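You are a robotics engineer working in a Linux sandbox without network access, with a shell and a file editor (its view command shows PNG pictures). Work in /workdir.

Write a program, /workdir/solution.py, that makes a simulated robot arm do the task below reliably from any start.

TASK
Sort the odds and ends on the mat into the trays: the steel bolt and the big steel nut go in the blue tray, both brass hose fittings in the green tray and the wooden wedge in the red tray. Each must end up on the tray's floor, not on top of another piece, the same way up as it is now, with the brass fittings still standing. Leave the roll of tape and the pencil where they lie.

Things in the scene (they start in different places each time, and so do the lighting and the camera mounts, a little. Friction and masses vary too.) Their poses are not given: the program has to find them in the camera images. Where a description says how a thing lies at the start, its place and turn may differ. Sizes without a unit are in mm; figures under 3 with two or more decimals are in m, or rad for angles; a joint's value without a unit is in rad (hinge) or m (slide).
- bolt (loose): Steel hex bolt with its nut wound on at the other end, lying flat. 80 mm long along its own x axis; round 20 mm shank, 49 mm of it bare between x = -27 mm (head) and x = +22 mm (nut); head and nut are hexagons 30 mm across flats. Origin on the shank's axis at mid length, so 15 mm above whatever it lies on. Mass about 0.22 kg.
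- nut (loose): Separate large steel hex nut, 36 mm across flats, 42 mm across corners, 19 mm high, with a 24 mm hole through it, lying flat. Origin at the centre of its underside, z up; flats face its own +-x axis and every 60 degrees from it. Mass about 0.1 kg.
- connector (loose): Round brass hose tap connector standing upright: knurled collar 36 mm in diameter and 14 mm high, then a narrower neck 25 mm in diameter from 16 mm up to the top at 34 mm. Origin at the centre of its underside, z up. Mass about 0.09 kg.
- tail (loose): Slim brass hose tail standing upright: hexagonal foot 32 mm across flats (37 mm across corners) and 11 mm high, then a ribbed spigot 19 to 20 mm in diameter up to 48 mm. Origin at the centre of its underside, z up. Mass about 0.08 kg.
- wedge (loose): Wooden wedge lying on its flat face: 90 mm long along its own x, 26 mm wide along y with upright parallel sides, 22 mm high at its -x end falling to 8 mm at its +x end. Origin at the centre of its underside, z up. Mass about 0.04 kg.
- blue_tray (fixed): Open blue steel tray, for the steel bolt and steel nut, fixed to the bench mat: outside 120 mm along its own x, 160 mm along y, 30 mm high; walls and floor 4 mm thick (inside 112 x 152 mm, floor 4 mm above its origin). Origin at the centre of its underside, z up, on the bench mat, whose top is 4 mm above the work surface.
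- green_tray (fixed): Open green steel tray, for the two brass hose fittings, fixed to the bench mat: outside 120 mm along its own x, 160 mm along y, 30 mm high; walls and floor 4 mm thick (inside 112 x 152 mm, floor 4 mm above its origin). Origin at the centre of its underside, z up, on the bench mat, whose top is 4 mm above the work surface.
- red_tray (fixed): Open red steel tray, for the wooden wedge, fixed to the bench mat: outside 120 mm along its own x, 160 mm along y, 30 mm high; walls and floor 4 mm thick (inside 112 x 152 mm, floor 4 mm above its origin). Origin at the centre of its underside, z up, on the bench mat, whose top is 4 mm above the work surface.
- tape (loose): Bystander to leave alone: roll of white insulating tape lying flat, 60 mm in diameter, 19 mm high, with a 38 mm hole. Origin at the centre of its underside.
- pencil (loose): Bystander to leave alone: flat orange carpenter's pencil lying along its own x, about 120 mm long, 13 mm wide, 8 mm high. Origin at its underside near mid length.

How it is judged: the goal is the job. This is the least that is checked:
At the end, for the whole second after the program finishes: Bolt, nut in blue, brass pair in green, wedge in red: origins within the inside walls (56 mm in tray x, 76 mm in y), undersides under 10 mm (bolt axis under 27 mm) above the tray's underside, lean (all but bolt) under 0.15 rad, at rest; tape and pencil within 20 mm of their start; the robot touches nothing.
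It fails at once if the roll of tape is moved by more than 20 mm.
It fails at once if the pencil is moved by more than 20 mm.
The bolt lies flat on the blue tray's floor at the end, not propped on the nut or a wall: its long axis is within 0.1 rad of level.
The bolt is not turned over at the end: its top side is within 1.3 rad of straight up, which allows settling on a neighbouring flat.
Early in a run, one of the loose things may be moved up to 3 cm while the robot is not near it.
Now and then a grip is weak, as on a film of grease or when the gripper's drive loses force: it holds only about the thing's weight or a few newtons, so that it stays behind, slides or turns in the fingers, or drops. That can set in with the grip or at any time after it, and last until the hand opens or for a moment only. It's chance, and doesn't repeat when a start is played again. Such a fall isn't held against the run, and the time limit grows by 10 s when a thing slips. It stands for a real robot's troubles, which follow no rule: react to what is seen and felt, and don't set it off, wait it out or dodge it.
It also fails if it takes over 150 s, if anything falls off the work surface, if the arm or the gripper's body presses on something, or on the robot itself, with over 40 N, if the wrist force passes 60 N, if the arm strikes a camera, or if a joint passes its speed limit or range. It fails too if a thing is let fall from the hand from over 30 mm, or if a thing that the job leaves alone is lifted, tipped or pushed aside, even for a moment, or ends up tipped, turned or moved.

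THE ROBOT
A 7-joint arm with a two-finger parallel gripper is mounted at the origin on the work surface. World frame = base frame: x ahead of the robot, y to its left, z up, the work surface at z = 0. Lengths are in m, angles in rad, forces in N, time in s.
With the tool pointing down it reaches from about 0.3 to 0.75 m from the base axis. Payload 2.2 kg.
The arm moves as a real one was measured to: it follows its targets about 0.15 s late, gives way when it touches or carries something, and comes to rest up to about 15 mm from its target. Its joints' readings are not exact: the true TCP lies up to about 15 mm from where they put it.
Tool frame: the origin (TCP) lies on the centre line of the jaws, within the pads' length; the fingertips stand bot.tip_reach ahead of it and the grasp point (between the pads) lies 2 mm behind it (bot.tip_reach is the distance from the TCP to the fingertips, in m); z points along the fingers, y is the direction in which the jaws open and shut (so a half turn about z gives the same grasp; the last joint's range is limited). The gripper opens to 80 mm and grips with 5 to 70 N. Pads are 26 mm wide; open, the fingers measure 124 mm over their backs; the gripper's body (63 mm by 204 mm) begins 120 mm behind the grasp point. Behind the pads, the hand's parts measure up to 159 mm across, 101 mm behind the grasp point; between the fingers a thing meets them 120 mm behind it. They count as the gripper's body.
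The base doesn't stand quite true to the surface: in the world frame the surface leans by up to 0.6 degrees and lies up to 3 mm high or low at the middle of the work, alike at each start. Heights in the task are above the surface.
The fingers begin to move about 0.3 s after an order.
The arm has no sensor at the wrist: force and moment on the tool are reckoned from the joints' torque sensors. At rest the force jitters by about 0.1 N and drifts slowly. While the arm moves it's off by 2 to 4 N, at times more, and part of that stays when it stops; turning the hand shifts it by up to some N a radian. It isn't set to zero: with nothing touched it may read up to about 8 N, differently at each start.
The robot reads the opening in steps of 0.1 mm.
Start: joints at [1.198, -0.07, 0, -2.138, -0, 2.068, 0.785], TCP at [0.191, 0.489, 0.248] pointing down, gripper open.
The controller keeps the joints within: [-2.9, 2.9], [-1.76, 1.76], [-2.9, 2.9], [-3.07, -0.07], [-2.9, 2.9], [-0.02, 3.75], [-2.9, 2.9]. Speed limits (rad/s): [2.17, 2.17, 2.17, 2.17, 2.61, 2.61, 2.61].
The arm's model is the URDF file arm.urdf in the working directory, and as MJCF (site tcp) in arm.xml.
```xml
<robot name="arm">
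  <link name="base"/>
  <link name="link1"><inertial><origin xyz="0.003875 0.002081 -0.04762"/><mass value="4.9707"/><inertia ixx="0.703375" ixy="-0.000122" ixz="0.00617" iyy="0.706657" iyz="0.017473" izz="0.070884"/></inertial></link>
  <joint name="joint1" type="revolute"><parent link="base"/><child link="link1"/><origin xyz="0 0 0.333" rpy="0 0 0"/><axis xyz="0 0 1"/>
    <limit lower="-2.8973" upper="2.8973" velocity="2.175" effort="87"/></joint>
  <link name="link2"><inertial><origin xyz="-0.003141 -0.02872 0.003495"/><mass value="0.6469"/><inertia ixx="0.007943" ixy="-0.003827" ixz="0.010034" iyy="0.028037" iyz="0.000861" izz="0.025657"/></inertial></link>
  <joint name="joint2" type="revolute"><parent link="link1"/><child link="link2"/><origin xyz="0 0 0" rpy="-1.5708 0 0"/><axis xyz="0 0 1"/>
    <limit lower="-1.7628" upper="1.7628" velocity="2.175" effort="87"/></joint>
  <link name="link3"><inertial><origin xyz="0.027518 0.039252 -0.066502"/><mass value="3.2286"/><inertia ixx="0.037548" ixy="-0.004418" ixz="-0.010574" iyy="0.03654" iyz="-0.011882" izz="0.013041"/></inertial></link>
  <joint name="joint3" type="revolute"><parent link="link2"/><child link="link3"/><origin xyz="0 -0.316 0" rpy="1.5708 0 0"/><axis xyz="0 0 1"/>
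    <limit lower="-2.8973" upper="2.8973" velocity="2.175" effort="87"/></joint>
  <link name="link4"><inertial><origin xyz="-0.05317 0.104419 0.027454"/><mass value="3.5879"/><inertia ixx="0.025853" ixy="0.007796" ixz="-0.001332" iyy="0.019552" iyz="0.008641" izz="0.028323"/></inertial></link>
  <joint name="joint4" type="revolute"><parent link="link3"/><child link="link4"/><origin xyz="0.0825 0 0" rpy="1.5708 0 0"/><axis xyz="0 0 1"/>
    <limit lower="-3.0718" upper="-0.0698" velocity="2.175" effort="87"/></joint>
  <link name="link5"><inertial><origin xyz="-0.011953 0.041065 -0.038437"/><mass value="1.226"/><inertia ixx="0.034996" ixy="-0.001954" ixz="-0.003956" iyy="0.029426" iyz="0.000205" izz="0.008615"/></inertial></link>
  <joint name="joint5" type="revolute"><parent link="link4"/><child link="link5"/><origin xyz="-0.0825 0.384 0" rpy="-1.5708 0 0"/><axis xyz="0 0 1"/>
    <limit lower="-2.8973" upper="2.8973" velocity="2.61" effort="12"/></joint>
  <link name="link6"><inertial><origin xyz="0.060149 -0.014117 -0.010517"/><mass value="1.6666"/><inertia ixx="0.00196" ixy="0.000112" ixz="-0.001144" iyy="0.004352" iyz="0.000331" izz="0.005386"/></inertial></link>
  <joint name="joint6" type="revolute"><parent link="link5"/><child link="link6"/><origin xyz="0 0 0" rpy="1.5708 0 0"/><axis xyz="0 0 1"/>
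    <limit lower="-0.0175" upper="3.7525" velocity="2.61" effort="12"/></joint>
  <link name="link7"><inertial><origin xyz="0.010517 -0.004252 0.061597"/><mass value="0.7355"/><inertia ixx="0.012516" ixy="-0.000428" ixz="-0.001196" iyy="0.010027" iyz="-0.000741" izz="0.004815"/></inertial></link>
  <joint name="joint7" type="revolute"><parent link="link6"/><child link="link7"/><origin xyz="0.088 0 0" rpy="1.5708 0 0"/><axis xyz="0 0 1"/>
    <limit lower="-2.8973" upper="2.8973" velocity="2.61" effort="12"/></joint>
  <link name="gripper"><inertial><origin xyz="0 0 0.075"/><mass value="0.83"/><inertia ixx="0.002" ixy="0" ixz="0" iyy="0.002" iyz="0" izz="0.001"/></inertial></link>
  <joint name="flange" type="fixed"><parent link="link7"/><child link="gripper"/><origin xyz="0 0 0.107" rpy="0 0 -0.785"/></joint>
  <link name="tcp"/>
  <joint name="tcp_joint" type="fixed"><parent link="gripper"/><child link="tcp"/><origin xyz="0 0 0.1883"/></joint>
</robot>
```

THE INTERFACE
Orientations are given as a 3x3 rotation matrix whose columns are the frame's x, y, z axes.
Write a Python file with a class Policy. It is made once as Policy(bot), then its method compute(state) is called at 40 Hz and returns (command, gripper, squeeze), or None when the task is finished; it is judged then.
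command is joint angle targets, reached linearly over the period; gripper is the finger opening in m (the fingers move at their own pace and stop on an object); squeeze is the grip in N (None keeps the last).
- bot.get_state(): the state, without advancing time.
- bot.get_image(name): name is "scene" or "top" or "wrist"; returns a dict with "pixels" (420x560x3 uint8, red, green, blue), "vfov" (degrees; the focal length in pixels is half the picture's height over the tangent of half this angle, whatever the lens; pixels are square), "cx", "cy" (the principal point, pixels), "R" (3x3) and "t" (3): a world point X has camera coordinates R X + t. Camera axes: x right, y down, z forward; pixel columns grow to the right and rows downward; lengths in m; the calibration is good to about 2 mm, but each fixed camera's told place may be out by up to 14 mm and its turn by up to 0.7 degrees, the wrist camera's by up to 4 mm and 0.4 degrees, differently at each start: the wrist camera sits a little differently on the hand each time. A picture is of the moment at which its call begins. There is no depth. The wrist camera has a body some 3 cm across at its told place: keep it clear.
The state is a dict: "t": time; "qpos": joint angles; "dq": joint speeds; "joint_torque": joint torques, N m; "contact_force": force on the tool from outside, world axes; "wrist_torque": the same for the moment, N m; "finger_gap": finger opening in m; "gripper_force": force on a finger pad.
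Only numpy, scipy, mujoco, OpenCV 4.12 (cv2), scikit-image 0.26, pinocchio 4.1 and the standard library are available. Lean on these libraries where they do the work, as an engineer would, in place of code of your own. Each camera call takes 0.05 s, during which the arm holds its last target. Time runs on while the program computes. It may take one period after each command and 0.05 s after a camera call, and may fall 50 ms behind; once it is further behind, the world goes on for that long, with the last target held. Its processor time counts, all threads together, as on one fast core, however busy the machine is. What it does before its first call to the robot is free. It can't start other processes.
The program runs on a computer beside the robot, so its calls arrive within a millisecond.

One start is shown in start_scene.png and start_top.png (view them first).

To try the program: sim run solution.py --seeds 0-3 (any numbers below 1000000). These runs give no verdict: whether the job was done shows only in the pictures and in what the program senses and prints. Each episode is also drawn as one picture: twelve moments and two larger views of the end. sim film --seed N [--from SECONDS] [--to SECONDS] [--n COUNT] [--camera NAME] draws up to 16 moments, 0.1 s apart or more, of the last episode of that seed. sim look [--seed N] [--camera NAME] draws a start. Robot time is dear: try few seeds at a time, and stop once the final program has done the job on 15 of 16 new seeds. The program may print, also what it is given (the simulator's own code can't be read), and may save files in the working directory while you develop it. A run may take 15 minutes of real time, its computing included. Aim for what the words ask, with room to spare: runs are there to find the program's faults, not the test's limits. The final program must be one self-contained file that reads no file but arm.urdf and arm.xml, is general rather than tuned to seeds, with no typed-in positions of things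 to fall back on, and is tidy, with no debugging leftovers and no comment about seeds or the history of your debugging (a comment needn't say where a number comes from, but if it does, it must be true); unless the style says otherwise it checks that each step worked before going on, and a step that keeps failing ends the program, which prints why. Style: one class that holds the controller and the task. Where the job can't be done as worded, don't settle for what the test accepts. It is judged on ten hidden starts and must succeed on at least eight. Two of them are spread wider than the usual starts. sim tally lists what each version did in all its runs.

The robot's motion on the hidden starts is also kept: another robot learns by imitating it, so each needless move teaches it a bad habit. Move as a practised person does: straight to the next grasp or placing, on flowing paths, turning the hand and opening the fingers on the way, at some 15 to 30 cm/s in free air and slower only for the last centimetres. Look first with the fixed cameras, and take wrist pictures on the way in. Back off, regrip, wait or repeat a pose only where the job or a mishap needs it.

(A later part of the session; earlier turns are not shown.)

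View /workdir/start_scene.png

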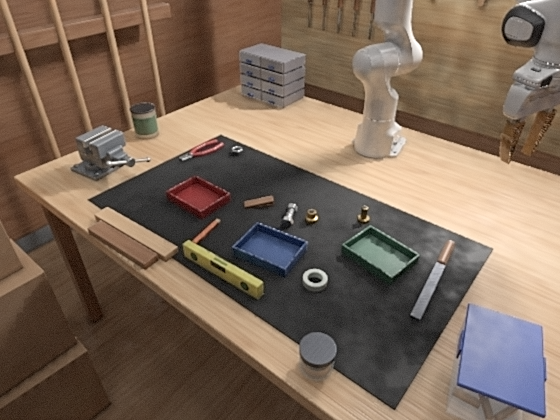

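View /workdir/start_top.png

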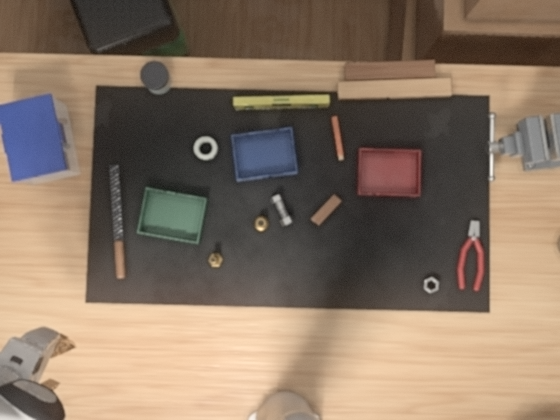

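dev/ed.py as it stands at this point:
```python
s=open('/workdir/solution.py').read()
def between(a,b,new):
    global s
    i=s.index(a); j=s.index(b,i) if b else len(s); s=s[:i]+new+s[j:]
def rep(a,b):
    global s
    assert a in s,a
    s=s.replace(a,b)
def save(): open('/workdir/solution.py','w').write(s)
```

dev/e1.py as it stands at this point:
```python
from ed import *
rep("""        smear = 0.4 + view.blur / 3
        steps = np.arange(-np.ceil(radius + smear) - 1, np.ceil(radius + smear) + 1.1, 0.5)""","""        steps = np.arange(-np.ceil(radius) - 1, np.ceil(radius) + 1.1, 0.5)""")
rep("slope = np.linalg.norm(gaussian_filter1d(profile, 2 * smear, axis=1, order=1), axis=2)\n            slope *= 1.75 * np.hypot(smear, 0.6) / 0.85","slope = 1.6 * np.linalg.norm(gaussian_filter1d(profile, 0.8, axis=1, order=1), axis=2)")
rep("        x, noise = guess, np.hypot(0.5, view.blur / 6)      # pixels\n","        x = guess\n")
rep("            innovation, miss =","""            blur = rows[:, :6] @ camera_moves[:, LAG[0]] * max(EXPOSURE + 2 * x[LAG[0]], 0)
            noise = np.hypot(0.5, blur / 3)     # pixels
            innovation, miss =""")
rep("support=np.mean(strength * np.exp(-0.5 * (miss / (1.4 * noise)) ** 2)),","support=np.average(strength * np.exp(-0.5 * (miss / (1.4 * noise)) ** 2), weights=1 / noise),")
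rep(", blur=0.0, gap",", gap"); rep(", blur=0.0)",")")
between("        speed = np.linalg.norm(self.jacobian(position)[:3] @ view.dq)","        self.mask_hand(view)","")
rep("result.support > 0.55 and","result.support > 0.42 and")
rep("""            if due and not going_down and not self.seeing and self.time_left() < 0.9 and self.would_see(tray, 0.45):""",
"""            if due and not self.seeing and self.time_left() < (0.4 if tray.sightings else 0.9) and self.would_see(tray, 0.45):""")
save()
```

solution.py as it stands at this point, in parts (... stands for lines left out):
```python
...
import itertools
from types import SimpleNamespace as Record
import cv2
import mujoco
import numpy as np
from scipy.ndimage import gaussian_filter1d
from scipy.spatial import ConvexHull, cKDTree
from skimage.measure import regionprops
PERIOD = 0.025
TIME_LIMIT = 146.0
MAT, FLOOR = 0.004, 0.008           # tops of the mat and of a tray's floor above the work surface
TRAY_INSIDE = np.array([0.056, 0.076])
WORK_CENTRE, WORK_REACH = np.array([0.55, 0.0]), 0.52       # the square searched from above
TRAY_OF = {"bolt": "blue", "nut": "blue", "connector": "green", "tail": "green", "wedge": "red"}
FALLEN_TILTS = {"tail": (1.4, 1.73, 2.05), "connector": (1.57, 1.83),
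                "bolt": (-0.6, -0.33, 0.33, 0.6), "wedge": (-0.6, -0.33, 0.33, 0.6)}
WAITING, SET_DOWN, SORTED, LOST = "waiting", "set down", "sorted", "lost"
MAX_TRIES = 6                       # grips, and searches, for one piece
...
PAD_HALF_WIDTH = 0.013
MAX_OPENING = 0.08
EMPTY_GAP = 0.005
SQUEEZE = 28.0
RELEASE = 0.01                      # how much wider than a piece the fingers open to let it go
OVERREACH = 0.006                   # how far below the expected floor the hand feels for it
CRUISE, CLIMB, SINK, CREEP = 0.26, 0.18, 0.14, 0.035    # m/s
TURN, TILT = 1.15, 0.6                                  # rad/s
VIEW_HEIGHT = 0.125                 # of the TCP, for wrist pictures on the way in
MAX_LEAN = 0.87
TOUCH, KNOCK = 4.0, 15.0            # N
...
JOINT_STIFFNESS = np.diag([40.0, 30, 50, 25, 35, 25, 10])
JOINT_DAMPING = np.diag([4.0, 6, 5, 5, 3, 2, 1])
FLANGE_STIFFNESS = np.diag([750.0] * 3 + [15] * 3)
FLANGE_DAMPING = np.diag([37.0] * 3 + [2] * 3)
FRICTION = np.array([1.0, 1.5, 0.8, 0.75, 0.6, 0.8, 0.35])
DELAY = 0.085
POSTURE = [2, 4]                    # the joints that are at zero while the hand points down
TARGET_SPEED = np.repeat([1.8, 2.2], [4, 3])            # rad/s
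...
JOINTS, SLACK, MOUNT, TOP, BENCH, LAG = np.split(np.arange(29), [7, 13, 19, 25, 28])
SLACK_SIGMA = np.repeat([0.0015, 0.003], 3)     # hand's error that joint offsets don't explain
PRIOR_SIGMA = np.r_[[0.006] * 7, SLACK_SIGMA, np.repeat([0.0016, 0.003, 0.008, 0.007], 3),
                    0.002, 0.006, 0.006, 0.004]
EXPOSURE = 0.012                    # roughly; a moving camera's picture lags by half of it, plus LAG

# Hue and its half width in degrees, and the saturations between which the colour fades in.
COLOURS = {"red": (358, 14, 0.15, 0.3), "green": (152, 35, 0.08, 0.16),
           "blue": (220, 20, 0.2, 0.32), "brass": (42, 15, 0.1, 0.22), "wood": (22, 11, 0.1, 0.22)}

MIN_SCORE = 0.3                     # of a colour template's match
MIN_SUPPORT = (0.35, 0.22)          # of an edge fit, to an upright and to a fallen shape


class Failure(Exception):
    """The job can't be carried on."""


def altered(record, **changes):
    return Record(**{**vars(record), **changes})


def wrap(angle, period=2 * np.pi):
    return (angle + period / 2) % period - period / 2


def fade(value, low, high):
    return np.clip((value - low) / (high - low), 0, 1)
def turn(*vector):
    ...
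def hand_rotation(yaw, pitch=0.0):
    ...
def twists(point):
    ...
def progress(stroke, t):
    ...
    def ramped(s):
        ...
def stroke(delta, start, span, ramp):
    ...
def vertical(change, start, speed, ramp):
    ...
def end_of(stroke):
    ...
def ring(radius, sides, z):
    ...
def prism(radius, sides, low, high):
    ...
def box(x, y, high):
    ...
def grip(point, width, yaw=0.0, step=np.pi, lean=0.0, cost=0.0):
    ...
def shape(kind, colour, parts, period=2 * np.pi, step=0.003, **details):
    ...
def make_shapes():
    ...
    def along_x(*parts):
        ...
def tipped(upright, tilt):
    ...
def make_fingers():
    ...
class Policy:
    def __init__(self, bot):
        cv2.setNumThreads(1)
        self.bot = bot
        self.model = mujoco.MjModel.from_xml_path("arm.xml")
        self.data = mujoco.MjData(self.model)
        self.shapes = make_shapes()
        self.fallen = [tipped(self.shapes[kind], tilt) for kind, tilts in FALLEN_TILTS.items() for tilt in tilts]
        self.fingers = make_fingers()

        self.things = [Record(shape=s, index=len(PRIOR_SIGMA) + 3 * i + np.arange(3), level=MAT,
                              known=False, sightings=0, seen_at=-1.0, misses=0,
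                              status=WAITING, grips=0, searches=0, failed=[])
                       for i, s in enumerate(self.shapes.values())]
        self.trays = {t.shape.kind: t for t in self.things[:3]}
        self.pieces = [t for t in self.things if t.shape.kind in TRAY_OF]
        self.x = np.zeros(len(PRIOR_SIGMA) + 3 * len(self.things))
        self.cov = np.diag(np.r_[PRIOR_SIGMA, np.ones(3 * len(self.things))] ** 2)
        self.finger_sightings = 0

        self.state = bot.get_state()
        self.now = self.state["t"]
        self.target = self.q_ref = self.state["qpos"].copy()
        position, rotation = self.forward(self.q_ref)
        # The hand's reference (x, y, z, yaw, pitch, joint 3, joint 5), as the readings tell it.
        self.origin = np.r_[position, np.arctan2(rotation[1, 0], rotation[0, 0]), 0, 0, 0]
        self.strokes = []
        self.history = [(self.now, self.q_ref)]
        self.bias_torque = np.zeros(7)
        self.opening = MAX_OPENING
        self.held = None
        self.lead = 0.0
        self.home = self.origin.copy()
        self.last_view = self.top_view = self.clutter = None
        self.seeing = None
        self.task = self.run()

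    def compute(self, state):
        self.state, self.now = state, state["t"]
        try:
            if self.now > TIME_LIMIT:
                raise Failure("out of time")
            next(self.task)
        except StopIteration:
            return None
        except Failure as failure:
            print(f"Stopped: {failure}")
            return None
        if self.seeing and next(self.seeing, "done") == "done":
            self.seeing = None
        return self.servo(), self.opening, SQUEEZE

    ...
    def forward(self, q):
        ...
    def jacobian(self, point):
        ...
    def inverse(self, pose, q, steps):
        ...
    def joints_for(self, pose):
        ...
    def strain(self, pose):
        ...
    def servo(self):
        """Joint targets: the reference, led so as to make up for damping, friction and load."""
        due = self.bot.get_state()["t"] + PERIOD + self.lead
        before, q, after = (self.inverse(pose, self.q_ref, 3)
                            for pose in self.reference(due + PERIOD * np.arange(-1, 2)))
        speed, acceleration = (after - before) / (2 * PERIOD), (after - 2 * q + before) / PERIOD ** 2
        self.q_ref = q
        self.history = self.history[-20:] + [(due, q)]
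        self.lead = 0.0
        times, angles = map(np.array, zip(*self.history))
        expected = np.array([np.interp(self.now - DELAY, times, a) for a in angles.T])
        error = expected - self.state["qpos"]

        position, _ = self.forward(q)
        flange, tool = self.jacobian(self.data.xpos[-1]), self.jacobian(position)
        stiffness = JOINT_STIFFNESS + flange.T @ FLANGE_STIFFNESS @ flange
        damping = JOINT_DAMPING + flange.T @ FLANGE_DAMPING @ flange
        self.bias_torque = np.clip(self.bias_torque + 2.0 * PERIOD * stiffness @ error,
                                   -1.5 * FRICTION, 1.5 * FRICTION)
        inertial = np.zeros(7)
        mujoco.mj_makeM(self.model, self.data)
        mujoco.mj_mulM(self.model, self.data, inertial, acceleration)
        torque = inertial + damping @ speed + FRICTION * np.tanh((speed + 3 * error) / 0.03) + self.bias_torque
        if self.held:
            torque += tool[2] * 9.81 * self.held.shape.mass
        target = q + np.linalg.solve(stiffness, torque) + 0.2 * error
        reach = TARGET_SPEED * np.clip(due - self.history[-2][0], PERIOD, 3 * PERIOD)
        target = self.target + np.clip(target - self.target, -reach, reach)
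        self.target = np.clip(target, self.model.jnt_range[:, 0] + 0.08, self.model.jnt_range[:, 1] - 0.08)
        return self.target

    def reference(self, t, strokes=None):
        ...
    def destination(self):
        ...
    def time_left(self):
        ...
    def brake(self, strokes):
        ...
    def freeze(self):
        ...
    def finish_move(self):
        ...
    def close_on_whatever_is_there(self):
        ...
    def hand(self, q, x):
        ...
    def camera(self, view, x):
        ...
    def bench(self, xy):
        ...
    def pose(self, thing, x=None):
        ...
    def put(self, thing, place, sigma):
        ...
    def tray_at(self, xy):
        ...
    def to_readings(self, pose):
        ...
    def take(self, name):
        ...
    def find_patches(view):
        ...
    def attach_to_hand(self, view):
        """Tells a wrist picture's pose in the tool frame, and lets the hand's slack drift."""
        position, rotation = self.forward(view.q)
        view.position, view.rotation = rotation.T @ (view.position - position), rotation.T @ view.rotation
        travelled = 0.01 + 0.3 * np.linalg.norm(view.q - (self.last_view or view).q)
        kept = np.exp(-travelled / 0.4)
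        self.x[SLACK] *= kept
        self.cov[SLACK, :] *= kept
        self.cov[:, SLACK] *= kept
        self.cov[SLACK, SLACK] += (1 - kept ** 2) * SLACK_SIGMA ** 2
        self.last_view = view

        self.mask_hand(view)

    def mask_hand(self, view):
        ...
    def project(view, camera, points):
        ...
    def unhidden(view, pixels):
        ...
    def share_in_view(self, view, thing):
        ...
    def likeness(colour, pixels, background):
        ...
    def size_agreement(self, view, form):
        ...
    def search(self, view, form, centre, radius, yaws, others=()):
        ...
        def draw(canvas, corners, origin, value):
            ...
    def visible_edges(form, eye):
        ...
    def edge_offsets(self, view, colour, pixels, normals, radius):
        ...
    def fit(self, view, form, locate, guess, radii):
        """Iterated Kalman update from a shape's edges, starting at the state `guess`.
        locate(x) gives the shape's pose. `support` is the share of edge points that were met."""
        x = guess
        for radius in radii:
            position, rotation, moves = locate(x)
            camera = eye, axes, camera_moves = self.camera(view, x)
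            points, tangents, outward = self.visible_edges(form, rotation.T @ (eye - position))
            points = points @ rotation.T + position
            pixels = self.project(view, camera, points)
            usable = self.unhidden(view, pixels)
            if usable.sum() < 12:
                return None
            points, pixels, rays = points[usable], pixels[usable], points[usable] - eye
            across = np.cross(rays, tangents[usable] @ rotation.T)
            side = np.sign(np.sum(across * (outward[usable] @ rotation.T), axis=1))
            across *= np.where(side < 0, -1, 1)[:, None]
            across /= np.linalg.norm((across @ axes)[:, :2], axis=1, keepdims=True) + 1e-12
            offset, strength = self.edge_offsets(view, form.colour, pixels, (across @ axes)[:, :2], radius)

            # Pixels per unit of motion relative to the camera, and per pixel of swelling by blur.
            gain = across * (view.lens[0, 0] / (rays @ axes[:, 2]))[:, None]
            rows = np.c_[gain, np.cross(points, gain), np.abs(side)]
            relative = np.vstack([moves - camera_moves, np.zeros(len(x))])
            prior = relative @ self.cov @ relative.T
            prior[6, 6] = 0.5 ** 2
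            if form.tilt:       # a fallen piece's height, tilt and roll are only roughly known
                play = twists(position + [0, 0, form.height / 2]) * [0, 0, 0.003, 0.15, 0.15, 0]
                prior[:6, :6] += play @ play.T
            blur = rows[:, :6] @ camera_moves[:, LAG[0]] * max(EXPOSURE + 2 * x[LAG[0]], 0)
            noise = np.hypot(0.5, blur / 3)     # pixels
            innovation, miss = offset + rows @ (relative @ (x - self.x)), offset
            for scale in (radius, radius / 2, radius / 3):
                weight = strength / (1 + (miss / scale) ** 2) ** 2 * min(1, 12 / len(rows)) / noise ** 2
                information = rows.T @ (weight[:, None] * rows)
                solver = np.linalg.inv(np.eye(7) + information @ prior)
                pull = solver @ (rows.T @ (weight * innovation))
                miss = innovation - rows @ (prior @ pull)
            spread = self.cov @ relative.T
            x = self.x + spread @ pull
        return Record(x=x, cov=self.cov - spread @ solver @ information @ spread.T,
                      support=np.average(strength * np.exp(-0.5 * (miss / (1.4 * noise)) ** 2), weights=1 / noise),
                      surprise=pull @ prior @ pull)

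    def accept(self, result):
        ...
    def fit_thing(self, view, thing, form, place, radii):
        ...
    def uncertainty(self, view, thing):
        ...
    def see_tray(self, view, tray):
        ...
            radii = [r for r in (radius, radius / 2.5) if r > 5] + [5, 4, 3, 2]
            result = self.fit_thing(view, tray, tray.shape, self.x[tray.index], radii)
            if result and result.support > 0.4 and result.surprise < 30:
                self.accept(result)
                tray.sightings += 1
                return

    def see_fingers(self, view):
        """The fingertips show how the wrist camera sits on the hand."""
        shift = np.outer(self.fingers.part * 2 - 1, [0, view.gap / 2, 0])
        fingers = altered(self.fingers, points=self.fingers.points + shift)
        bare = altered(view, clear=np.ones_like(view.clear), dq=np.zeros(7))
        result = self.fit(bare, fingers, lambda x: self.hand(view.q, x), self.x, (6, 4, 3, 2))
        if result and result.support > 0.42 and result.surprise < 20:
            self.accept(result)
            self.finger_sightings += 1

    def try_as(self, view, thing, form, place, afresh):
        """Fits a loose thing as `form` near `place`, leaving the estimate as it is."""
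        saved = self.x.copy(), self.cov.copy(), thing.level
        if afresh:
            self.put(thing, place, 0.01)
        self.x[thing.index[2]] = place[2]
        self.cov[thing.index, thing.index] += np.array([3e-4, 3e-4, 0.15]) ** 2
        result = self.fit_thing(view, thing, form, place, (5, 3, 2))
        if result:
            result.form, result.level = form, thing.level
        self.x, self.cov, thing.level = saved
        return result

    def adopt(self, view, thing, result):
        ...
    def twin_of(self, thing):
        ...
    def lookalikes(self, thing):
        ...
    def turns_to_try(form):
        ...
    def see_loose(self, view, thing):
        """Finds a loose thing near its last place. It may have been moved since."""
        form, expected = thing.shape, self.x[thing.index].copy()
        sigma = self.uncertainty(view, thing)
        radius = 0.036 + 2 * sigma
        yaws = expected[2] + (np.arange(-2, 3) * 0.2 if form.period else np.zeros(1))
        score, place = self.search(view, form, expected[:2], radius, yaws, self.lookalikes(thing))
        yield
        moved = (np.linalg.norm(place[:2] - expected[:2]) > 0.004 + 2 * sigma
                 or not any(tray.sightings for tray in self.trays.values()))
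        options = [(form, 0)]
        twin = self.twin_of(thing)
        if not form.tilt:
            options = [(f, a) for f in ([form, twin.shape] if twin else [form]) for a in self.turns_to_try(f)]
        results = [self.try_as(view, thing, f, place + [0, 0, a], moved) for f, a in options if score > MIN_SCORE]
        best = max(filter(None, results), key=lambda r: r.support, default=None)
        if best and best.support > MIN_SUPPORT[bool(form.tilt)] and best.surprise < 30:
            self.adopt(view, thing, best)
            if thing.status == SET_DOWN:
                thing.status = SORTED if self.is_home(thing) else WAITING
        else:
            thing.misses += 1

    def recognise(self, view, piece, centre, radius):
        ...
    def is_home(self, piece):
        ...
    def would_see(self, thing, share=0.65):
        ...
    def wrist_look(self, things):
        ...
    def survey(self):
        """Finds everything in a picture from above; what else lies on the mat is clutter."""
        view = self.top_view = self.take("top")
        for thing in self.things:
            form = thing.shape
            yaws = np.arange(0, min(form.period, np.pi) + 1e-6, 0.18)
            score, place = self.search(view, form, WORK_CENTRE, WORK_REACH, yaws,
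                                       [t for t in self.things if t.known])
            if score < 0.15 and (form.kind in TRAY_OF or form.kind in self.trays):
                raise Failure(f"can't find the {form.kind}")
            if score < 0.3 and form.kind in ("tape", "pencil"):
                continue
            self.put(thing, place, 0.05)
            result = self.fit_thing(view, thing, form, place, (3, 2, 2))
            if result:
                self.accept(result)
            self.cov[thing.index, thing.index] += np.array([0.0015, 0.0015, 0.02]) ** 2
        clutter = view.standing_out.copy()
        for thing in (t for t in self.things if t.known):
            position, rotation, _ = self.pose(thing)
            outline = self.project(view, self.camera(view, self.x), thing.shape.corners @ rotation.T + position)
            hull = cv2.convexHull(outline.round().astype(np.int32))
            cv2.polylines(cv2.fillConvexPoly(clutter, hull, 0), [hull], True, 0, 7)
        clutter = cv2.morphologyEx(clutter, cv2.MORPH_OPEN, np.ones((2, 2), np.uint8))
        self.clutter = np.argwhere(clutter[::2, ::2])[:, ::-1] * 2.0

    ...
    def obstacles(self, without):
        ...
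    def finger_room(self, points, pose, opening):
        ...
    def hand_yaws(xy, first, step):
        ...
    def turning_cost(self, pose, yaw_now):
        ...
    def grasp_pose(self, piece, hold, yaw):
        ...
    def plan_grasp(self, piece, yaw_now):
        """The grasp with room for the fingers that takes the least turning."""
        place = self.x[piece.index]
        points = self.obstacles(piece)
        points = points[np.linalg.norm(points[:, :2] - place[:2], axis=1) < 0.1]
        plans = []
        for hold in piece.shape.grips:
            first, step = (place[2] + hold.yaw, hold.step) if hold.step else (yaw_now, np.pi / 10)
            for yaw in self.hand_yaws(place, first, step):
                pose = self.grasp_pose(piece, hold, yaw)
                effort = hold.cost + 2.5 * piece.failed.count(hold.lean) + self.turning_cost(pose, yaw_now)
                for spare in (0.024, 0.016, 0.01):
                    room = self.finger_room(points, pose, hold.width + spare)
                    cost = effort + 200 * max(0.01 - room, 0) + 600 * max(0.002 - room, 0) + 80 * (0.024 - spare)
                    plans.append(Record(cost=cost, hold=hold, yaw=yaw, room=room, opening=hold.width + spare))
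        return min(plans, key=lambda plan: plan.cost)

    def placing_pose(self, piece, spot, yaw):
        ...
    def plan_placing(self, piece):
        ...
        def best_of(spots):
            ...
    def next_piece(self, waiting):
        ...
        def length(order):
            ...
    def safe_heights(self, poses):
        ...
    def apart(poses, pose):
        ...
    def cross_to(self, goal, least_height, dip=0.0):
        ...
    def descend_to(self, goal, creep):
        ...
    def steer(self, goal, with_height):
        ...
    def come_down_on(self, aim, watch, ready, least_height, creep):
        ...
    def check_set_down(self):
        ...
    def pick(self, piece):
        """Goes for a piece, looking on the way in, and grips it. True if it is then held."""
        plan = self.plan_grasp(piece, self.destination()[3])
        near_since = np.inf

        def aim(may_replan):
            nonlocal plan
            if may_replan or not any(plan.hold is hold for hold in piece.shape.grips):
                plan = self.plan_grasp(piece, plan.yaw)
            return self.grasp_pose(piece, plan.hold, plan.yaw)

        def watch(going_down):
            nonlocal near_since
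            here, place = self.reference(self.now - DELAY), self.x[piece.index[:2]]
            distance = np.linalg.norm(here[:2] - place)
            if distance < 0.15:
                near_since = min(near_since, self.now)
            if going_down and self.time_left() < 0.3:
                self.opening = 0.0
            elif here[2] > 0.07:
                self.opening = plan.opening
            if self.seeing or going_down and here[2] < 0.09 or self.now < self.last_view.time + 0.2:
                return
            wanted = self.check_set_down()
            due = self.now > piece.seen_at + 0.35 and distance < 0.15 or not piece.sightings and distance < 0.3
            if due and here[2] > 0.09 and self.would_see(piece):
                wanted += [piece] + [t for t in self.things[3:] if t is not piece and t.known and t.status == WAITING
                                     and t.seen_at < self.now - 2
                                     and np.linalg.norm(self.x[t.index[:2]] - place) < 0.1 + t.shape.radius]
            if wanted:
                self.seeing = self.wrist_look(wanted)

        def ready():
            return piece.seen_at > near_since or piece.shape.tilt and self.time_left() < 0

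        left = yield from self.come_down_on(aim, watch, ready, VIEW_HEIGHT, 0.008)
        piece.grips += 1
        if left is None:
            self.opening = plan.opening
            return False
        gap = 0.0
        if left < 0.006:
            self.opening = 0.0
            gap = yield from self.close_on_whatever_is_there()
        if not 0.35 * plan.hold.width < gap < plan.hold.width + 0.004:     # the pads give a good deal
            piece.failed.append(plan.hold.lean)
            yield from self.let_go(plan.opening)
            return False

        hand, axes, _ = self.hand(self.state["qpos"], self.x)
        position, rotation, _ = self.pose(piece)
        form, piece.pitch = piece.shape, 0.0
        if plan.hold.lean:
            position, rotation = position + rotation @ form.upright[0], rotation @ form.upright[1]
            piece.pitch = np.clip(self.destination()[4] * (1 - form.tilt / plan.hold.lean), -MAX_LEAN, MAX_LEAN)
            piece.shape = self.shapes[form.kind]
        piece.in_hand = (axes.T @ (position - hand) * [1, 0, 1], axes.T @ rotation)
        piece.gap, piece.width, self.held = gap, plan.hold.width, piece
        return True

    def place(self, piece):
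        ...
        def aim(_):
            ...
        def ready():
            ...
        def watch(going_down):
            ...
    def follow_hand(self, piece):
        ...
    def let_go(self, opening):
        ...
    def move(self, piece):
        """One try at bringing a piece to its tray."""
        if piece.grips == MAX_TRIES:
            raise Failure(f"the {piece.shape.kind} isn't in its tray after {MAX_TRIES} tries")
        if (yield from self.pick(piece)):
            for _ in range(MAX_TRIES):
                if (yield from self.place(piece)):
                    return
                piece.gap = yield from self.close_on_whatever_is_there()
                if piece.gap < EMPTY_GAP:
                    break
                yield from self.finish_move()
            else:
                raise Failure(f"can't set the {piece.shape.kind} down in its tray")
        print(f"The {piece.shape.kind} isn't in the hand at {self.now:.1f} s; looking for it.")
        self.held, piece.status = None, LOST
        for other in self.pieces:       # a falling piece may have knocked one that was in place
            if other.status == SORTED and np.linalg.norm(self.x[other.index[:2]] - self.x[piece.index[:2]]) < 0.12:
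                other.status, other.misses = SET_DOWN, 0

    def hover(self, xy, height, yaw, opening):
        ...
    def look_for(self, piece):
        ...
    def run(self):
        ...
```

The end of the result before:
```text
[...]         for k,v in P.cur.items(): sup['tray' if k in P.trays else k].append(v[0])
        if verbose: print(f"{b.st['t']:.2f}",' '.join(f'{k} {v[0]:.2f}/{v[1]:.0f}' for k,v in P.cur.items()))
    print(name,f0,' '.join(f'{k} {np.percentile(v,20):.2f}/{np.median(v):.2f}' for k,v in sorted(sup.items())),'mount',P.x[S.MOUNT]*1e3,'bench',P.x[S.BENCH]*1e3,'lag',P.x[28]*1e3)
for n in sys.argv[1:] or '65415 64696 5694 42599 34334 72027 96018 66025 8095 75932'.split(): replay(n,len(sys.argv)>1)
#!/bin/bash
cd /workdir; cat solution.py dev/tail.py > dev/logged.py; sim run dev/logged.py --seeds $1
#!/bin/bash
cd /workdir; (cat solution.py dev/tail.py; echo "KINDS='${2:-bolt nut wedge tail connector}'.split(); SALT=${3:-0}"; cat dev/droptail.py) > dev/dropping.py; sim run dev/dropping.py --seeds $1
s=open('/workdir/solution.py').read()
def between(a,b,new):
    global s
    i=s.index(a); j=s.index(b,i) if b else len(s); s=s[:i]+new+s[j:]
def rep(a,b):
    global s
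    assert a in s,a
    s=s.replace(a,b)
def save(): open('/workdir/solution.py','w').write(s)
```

```bash
cd /workdir && export OMP_NUM_THREADS=1 && cat dev/offline.py && cat > dev/fm.py <<'E'
from offline import *
import itertools,time
for name in '65415 64696 5694 42599 34334 72027 96018 66025 8095 75932'.split():
    L=pickle.load(open(f'data/r{name}.pkl','rb')); pics=[p for p in L['pics'] if p['n']=='wrist']
    ok=[p for p in pics if p['st']['t']==0 or p['st']['finger_gap']>.04 and np.ptp([k['st']['finger_gap'] for k in L['ticks'] if abs(k['st']['t']-p['st']['t'])<.09])<.001]
    print(name)
    for p in [ok[0],ok[1],ok[3],ok[6]]:
        if p['im']['pixels'].ndim<3: p['im']['pixels']=cv2.imdecode(p['im']['pixels'],1)
        b=Bot(); b.st,b.im=p['st'],p['im']; P=S.Policy(b); view=P.take('wrist')
        shift = np.outer(P.fingers.part * 2 - 1, [0, view.gap / 2, 0])
        f = S.altered(P.fingers, points=P.fingers.points + shift)
        bare = S.altered(view, clear=np.ones_like(view.clear), dq=np.zeros(7))
        r0=P.fit(bare,f,lambda x:P.hand(view.q,x),P.x,(6,4,3,2))
        rs=[];t=time.time()
        for d in itertools.product((-.002,0,.002),(-.002,0,.002)):
            g=P.x.copy(); g[S.MOUNT[:2]]+=d
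            rs.append(P.fit(bare,f,lambda x:P.hand(view.q,x),g,(4,3,2)))
        r=max(rs,key=lambda r:r.support)
        print(f"  t{p['st']['t']:.1f} gap {view.gap:.3f} single {r0.support:.2f}/{r0.surprise:.0f}",(r0.x[S.MOUNT[:3]]*1e3).round(1),f"multi {r.support:.2f}/{r.surprise:.0f}",(r.x[S.MOUNT[:3]]*1e3).round(1),f'{(time.time()-t)*1e3:.0f}ms')
E
python dev/fm.py
```

```text
import sys,pickle,time,cv2,numpy as np
sys.path.insert(0,'.')
import solution as S
np.set_printoptions(precision=1,suppress=True,linewidth=220)
class Bot:
    tip_reach=.017
    def get_state(s): return s.st
    def get_image(s,n): return s.im
def overlay(P,view,raw,k=2):
    im=cv2.resize(raw[:,:,::-1],None,fx=k,fy=k,interpolation=cv2.INTER_CUBIC)
    cam=P.camera(view,P.x); L=[(t.shape,*P.pose(t)[:2]) for t in P.things if t.known and t is not P.held]
    if view.name=='wrist':
        p,R,_=P.hand(view.q,P.x); L+=[(S.altered(P.fingers,points=P.fingers.points+np.outer(P.fingers.part*2-1,[0,view.gap/2,0])),p,R)]
    for f,p,R in L:
        pts=P.visible_edges(f,R.T@(cam[0]-p))[0]@R.T+p
        for u in (P.project(view,cam,pts)+.5)*k-.5:
            if abs(u).max()<5000: cv2.circle(im,tuple(u.round().astype(int).tolist()),1,(0,255,0) if f.kind!='tail' else (255,0,255),-1)
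    for c in cv2.findContours(view.clear,cv2.RETR_LIST,cv2.CHAIN_APPROX_SIMPLE)[0]: cv2.polylines(im,[c*k],True,(255,255,0))
    return im
class V(S.Policy):
    def fit(s,view,form,*a):
        t=time.process_time(); r=super().fit(view,form,*a)
        print(f'   fit {form.kind} '+(f'{r.support:.2f}/{r.surprise:.0f}' if r else 'none')+f' {1e3*(time.process_time()-t):.0f}ms',end=''); return r
    def search(s,view,form,*a):
        t=time.process_time(); r=super().search(view,form,*a); print(f'\n   search {form.kind} {r[0]:.2f} {1e3*(time.process_time()-t):.0f}ms',end=''); return r
    def take(s,n):
        t=time.process_time(); s.view=super().take(n); print(f' take {1e3*(time.process_time()-t):.0f}ms',end=''); return s.view
if __name__=='__main__':
    log,pics=pickle.load(open('data/p1.pkl','rb'))
    b=Bot(); _,_,b.st,b.im=pics[0]; P=V(b); P.survey(); ims=[overlay(P,P.view,b.im['pixels'])]
    for tag,n,b.st,b.im in pics[3:]:
        if n!='wrist' or tag=='gap': continue
        print('\n',tag,end=''); list(P.wrist_look(P.things[3:])); ims.append(overlay(P,P.view,b.im['pixels']))
        print('\n',P.x[:28]*1e3)
        p,R,_=P.hand(b.st['qpos'],P.x); print('tip above mat',(p[2]-.017-P.bench(p)-.004)*1e3)
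    a=[ims[i] for i in (0,1,4,6,8,11)]
    cv2.imwrite('m.png',np.vstack([np.hstack(a[i:i+2]) for i in range(0,6,2)]))
65415
  t0.0 gap 0.081 single 0.15/1 [-0.7 -1.1  0.1] multi 0.48/5 [3.3 0.2 0.4] 14ms
  t1.9 gap 0.049 single 0.42/3 [2.1 1.8 0.5] multi 0.56/5 [3.1 1.1 0.1] 14ms
  t2.7 gap 0.049 single 0.57/6 [3.1 1.3 1.2] multi 0.59/5 [3.3 0.7 1. ] 14ms
  t8.7 gap 0.044 single 0.65/6 [3.4 1.3 0.9] multi 0.69/6 [3.3 1.3 1. ] 14ms
64696
  t0.0 gap 0.081 single 0.63/1 [-0.6 -1.2 -0.2] multi 0.65/1 [-0.6 -1.2 -0.1] 14ms
  t1.5 gap 0.060 single 0.65/1 [-0.6 -1.2  0. ] multi 0.69/1 [-0.6 -1.2  0. ] 14ms
  t2.3 gap 0.060 single 0.55/0 [-0.5 -0.1 -0. ] multi 0.58/0 [-0.5 -0.1  0. ] 14ms
  t7.3 gap 0.044 single 0.66/1 [-0.9 -0.5  0.4] multi 0.67/1 [-0.9 -0.4  0.3] 14ms
5694
  t0.0 gap 0.081 single 0.70/3 [-1.  -2.1 -1.4] multi 0.70/3 [-1.  -2.1 -1.4] 14ms
  t1.4 gap 0.050 single 0.65/3 [-1.  -2.1 -1. ] multi 0.72/3 [-1.  -2.1 -1. ] 14ms
  t2.0 gap 0.050 single 0.56/2 [-1.2 -1.2 -0.6] multi 0.60/2 [-1.2 -1.1 -0.6] 14ms
  t7.4 gap 0.049 single 0.56/1 [-1.1 -0.8 -0.5] multi 0.59/1 [-1.1 -0.8 -0.6] 14ms
42599
  t0.0 gap 0.081 single 0.47/0 [ 0.3  0.8 -0. ] multi 0.48/0 [0.3 0.8 0. ] 14ms
  t0.5 gap 0.081 single 0.46/0 [ 0.3  0.8 -0. ] multi 0.48/0 [ 0.3  0.8 -0.1] 14ms
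  t2.0 gap 0.044 single 0.63/2 [0.6 2.2 0.8] multi 0.62/2 [0.6 2.2 0.8] 14ms
  t13.9 gap 0.046 single 0.50/1 [0.7 1.  0.4] multi 0.62/1 [0.7 1.  0.5] 14ms
34334
  t0.0 gap 0.081 single 0.66/1 [-1.7  0.1  0.5] multi 0.69/1 [-1.7  0.1  0.4] 14ms
  t0.5 gap 0.081 single 0.67/1 [-1.7  0.1  0.4] multi 0.71/1 [-1.7  0.1  0.4] 14ms
  t2.0 gap 0.060 single 0.59/2 [-1.8  0.7  0.4] multi 0.62/2 [-1.8  0.8  0.5] 14ms
  t8.8 gap 0.050 single 0.47/2 [-1.9  0.3 -0.3] multi 0.63/1 [-1.7 -0.3 -0. ] 14ms
72027
  t0.0 gap 0.081 single 0.50/2 [ 0.7 -1.8  0.2] multi 0.49/2 [ 0.7 -1.8  0.2] 14ms
  t1.7 gap 0.044 single 0.46/0 [ 0.3 -0.7  0. ] multi 0.57/1 [ 0.5 -1.3  0.5] 14ms
  t2.3 gap 0.044 single 0.58/1 [ 0.6 -0.9  0.3] multi 0.60/1 [ 0.6 -0.9  0.2] 14ms
  t13.5 gap 0.046 single 0.25/0 [-0.  -0.3  0.2] multi 0.63/2 [ 0.9 -1.8 -0.2] 15ms
96018
  t0.0 gap 0.081 single 0.53/3 [ 2.2 -1.2 -1.1] multi 0.52/3 [ 2.2 -1.2 -1.2] 14ms
  t1.5 gap 0.060 single 0.72/5 [ 2.4 -1.6 -0.9] multi 0.73/5 [ 2.4 -1.6 -0.9] 14ms
  t7.8 gap 0.046 single 0.44/0 [0.8 0.4 0.3] multi 0.55/1 [ 0.7  0.5 -0.1] 14ms
  t15.9 gap 0.050 single 0.44/2 [ 1.9 -0.8  0.1] multi 0.47/1 [ 1.7 -0.4  0.1] 14ms
66025
  t0.0 gap 0.081 single 0.75/1 [-1.4  0.2  0.2] multi 0.75/1 [-1.4  0.2  0.2] 15ms
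  t1.6 gap 0.060 single 0.50/1 [-1.1  0.3 -0.2] multi 0.59/1 [-1.1  0.2 -0.1] 15ms
  t7.5 gap 0.046 single 0.55/2 [-1.5  1.2  0.3] multi 0.76/1 [-1.4  0.1  0.1] 15ms
  t13.9 gap 0.049 single 0.72/2 [-1.5  1.6  0.4] multi 0.70/2 [-1.5  1.6  0.4] 14ms
8095
  t0.0 gap 0.081 single 0.39/3 [ 2.4 -0.8 -0.3] multi 0.47/3 [ 2.5 -0.6 -0. ] 14ms
  t1.7 gap 0.044 single 0.49/1 [0.9 0.6 0.4] multi 0.58/2 [1.8 0.  0.5] 14ms
  t8.2 gap 0.049 single 0.54/3 [ 2.3 -0.5  0.3] multi 0.57/3 [ 2.3 -0.7  0.2] 13ms
  t14.1 gap 0.044 single 0.62/3 [ 2.3 -0.2  0.4] multi 0.62/3 [ 2.4 -0.5  0.3] 13ms
75932
  t0.0 gap 0.081 single 0.67/2 [-0.4 -2.  -1.3] multi 0.71/2 [-0.4 -2.  -1.3] 14ms
  t0.5 gap 0.081 single 0.63/2 [-0.3 -1.9 -1. ] multi 0.71/2 [-0.3 -1.9 -1.2] 14ms
  t7.2 gap 0.046 single 0.50/1 [-0.5 -0.8 -0.5] multi 0.56/1 [-0.4 -0.8 -0.6] 14ms
  t13.0 gap 0.049 single 0.59/1 [-0.7 -0.9 -0.4] multi 0.62/1 [-0.7 -0.8 -0.4] 14ms
```

```bash
cd /workdir && export OMP_NUM_THREADS=1 && cat > dev/e1.py <<'E'
from ed import *
import ed
between('    def see_fingers(self, view):','    def try_as(','''    def see_fingers(self, view):
        """The fingertips show how the wrist camera sits on the hand. Their ribs offer false edges,
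        so the fit is started from several places."""
        shift = np.outer(self.fingers.part * 2 - 1, [0, view.gap / 2, 0])
        fingers = altered(self.fingers, points=self.fingers.points + shift)
        bare = altered(view, clear=np.ones_like(view.clear), dq=np.zeros(7))
        sideways, results = MOUNT[:2], []
        for sigmas in itertools.product((-1.25, 0, 1.25), repeat=2):
            guess = self.x.copy()
            guess[sideways] += sigmas * np.sqrt(self.cov[sideways, sideways])
            results.append(self.fit(bare, fingers, lambda x: self.hand(view.q, x), guess, (4, 3, 2)))
        best = best_fit(results)
        if best and best.support > 0.45 and best.surprise < 20:
            self.accept(best)
            self.finger_sightings += 1

''')
rep('''def wrap(angle''','''def best_fit(results):
    return max(filter(None, results), key=lambda result: result.support, default=None)


def wrap(angle''')
between('        options = [(form, 0)]\n','        if best and best.support > MIN_SUPPORT','''        twin = self.twin_of(thing)
        forms = [form, twin.shape] if twin else [form]
        best = best_fit(self.try_as(view, thing, f, place + [0, 0, extra], moved)
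                        for f in forms if score > MIN_SCORE
                        for extra in ((0,) if f.tilt else self.turns_to_try(f)))
''')
rep('''class Failure(Exception):
    """The job can't be carried on."""


''','')
ed.s=ed.s.replace('raise Failure(','raise RuntimeError(')
rep('''        except Failure as failure:
            print(f"Stopped: {failure}")''','''        except RuntimeError as reason:
            print(f"Stopped: {reason}")''')
rep('''isn't in the hand at {self.now:.1f} s; looking for it.")''','''XX''')
rep('''print(f"The {piece.shape.kind} XX''','''print(f"No hold on the {piece.shape.kind} at {self.now:.1f} s; looking for it.")''')
rep('''                              status=WAITING, grips=0, searches=0, failed=[])''','''                              status=WAITING, grips=0, searches=0, failed_leans=[],
                              in_hand=None, pitch=0.0, gap=0.0, width=0.0)''')
ed.s=ed.s.replace('piece.failed.','piece.failed_leans.')
rep('prior[6, 6] = 0.5 ** 2','prior[6, 6] = SWELLING_SIGMA ** 2')
rep('noise = np.hypot(0.5, blur / 3)     # pixels','noise = np.hypot(EDGE_SIGMA, blur / 3)')
rep('''MIN_SCORE = 0.3 ''','''EDGE_SIGMA = 0.5                    # pixels, of an edge's place in a sharp picture
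SWELLING_SIGMA = 0.5                # pixels, by which a whole outline may seem too wide
MIN_SCORE = 0.3 ''')
rep('''        self.last_view = view

        self.mask_hand''','''        self.last_view = view
        self.mask_hand''')
rep('''        self.seeing = None
        self.task''','''        self.seeing = None              # the work on a wrist picture, done alongside the motion
        self.task''')
rep('self.lead = 0.0\n        self.home','self.lead = 0.0                 # extra time until the next command, when a picture is due\n        self.home')
rep('''    def compute(self, state):
''','''    def compute(self, state):
        """Runs the task, a generator, for one period."""
''')
save()
E
(cd dev && python e1.py) && awk 'length>110{print FILENAME": "FNR": "length}' solution.py; grep -n "Failure\|failed" dev/tail.py dev/droptail.py solution.py; python -m pyflakes solution.py 2>&1 | head; python dev/replay.py
```

```text
solution.py: 228: 113
solution.py: 297: 113
solution.py: 305: 121
solution.py: 343: 111
solution.py: 496: 118
solution.py: 591: 117
solution.py: 639: 113
solution.py: 691: 115
solution.py: 851: 112
solution.py: 862: 113
solution.py: 868: 111
solution.py: 876: 114
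solution.py: 910: 113
solution.py: 913: 113
solution.py: 949: 118
solution.py: 957: 119
solution.py: 984: 113
solution.py: 1010: 116
solution.py: 1017: 123
solution.py: 1028: 116
solution.py: 1115: 111
solution.py: 1117: 117
solution.py: 1145: 112
solution.py: 1163: 111
solution.py: 1164: 126
solution.py: 1203: 115
solution.py: 1209: 122
solution.py: 1256: 113
solution.py:233:                              status=WAITING, grips=0, searches=0, failed_leans=[],
solution.py:910:                effort = hold.cost + 2.5 * piece.failed_leans.count(hold.lean) + self.turning_cost(pose, yaw_now)
solution.py:1136:            piece.failed_leans.append(plan.hold.lean)
65415 {'fingers': (np.float64(0.47559923969437695), np.float64(4.8121068717036))} bolt 0.39/0.46 connector 0.36/0.42 fingers 0.52/0.60 nut 0.49/0.57 tail 0.30/0.35 tray 0.38/0.51 wedge 0.40/0.46 mount [3.2 1.1 1.  4.3 3.6 0.7] bench [ 1.5  3.  -5.7] lag 2.582708852512517
64696 {'fingers': (np.float64(0.6482101615143646), np.float64(0.8773998903487802))} bolt 0.61/0.63 connector 0.25/0.38 fingers 0.51/0.62 nut 0.56/0.62 tail 0.49/0.53 tray 0.57/0.74 wedge 0.59/0.61 mount [-0.9 -1.1 -0.   1.7  1.3  1.7] bench [ 0.8  0.7 -4.5] lag -5.342086185506895
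5694 {'fingers': (np.float64(0.6989874417331737), np.float64(3.2093966125142397))} bolt 0.52/0.64 connector 0.50/0.53 fingers 0.62/0.65 nut 0.54/0.58 tail 0.32/0.37 tray 0.43/0.60 wedge 0.56/0.60 mount [-0.5 -1.7 -1.8  3.3 -3.2  0.7] bench [ 0.5  1.7 -6.2] lag 1.8244637907979067
42599 {'fingers': (np.float64(0.4794482869299936), np.float64(0.3427767589691568))} bolt 0.62/0.63 connector 0.30/0.48 fingers 0.46/0.46 nut 0.55/0.56 tail 0.51/0.53 tray 0.74/0.83 wedge 0.44/0.50 mount [0.5 1.2 1.4 1.2 0.6 2.3] bench [ 1.4  2.8 -3.9] lag -6.003233945046476
34334 {'fingers': (np.float64(0.6892174503925874), np.float64(1.4160083251109112))} bolt 0.42/0.45 connector 0.54/0.57 fingers 0.57/0.63 nut 0.49/0.51 tail 0.26/0.39 tray 0.61/0.69 wedge 0.47/0.50 mount [-1.5  0.   0.6 -0.  -2.1  0.8] bench [ 0.5 -1.2 -6.5] lag -5.291013339495682
72027 {'fingers': (np.float64(0.48795475504048885), np.float64(1.7408532145873645))} bolt 0.40/0.55 connector 0.37/0.58 fingers 0.58/0.59 nut 0.54/0.55 tail 0.23/0.45 tray 0.61/0.71 wedge 0.54/0.66 mount [ 0.8 -1.7  0.6  2.4 -0.8  0.9] bench [ 0.9  3.4 -4.3] lag -4.692802263041882
96018 {'fingers': (np.float64(0.5233944954917387), np.float64(3.386914092489632))} bolt 0.51/0.55 connector 0.50/0.53 fingers 0.54/0.54 nut 0.53/0.55 tail 0.33/0.37 tray 0.65/0.76 wedge 0.56/0.64 mount [ 2.5 -1.2 -2.2  1.8  1.6  0.7] bench [-0.1  1.1 -3.8] lag -5.527064238251101
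66025 {'fingers': (np.float64(0.746693578740555), np.float64(0.924951128690772))} bolt 0.55/0.60 connector 0.36/0.49 fingers 0.52/0.60 nut 0.49/0.55 tail 0.37/0.55 tray 0.59/0.77 wedge 0.55/0.64 mount [-1.   0.3  0.7  0.8 -2.6  1.4] bench [ 1.   2.2 -2.8] lag -2.2169830941141173
8095 {'fingers': (np.float64(0.46619261456408356), np.float64(2.928430750989714))} bolt 0.51/0.59 connector 0.53/0.58 fingers 0.50/0.52 nut 0.63/0.72 tail 0.57/0.60 tray 0.56/0.65 wedge 0.53/0.58 mount [ 2.5 -0.2 -0.   2.9  0.7 -0.3] bench [ 0.9 -0.1 -3.2] lag -5.705299600142572
75932 {'fingers': (np.float64(0.7113922218150076), np.float64(2.422677388619116))} bolt 0.55/0.58 connector 0.34/0.56 fingers 0.57/0.68 nut 0.49/0.52 tail 0.50/0.52 tray 0.62/0.68 wedge 0.59/0.61 mount [-0.1 -1.7 -1.7  2.7 -1.8 -0.4] bench [ 1.   2.1 -4.5] lag -2.157360863854647
```

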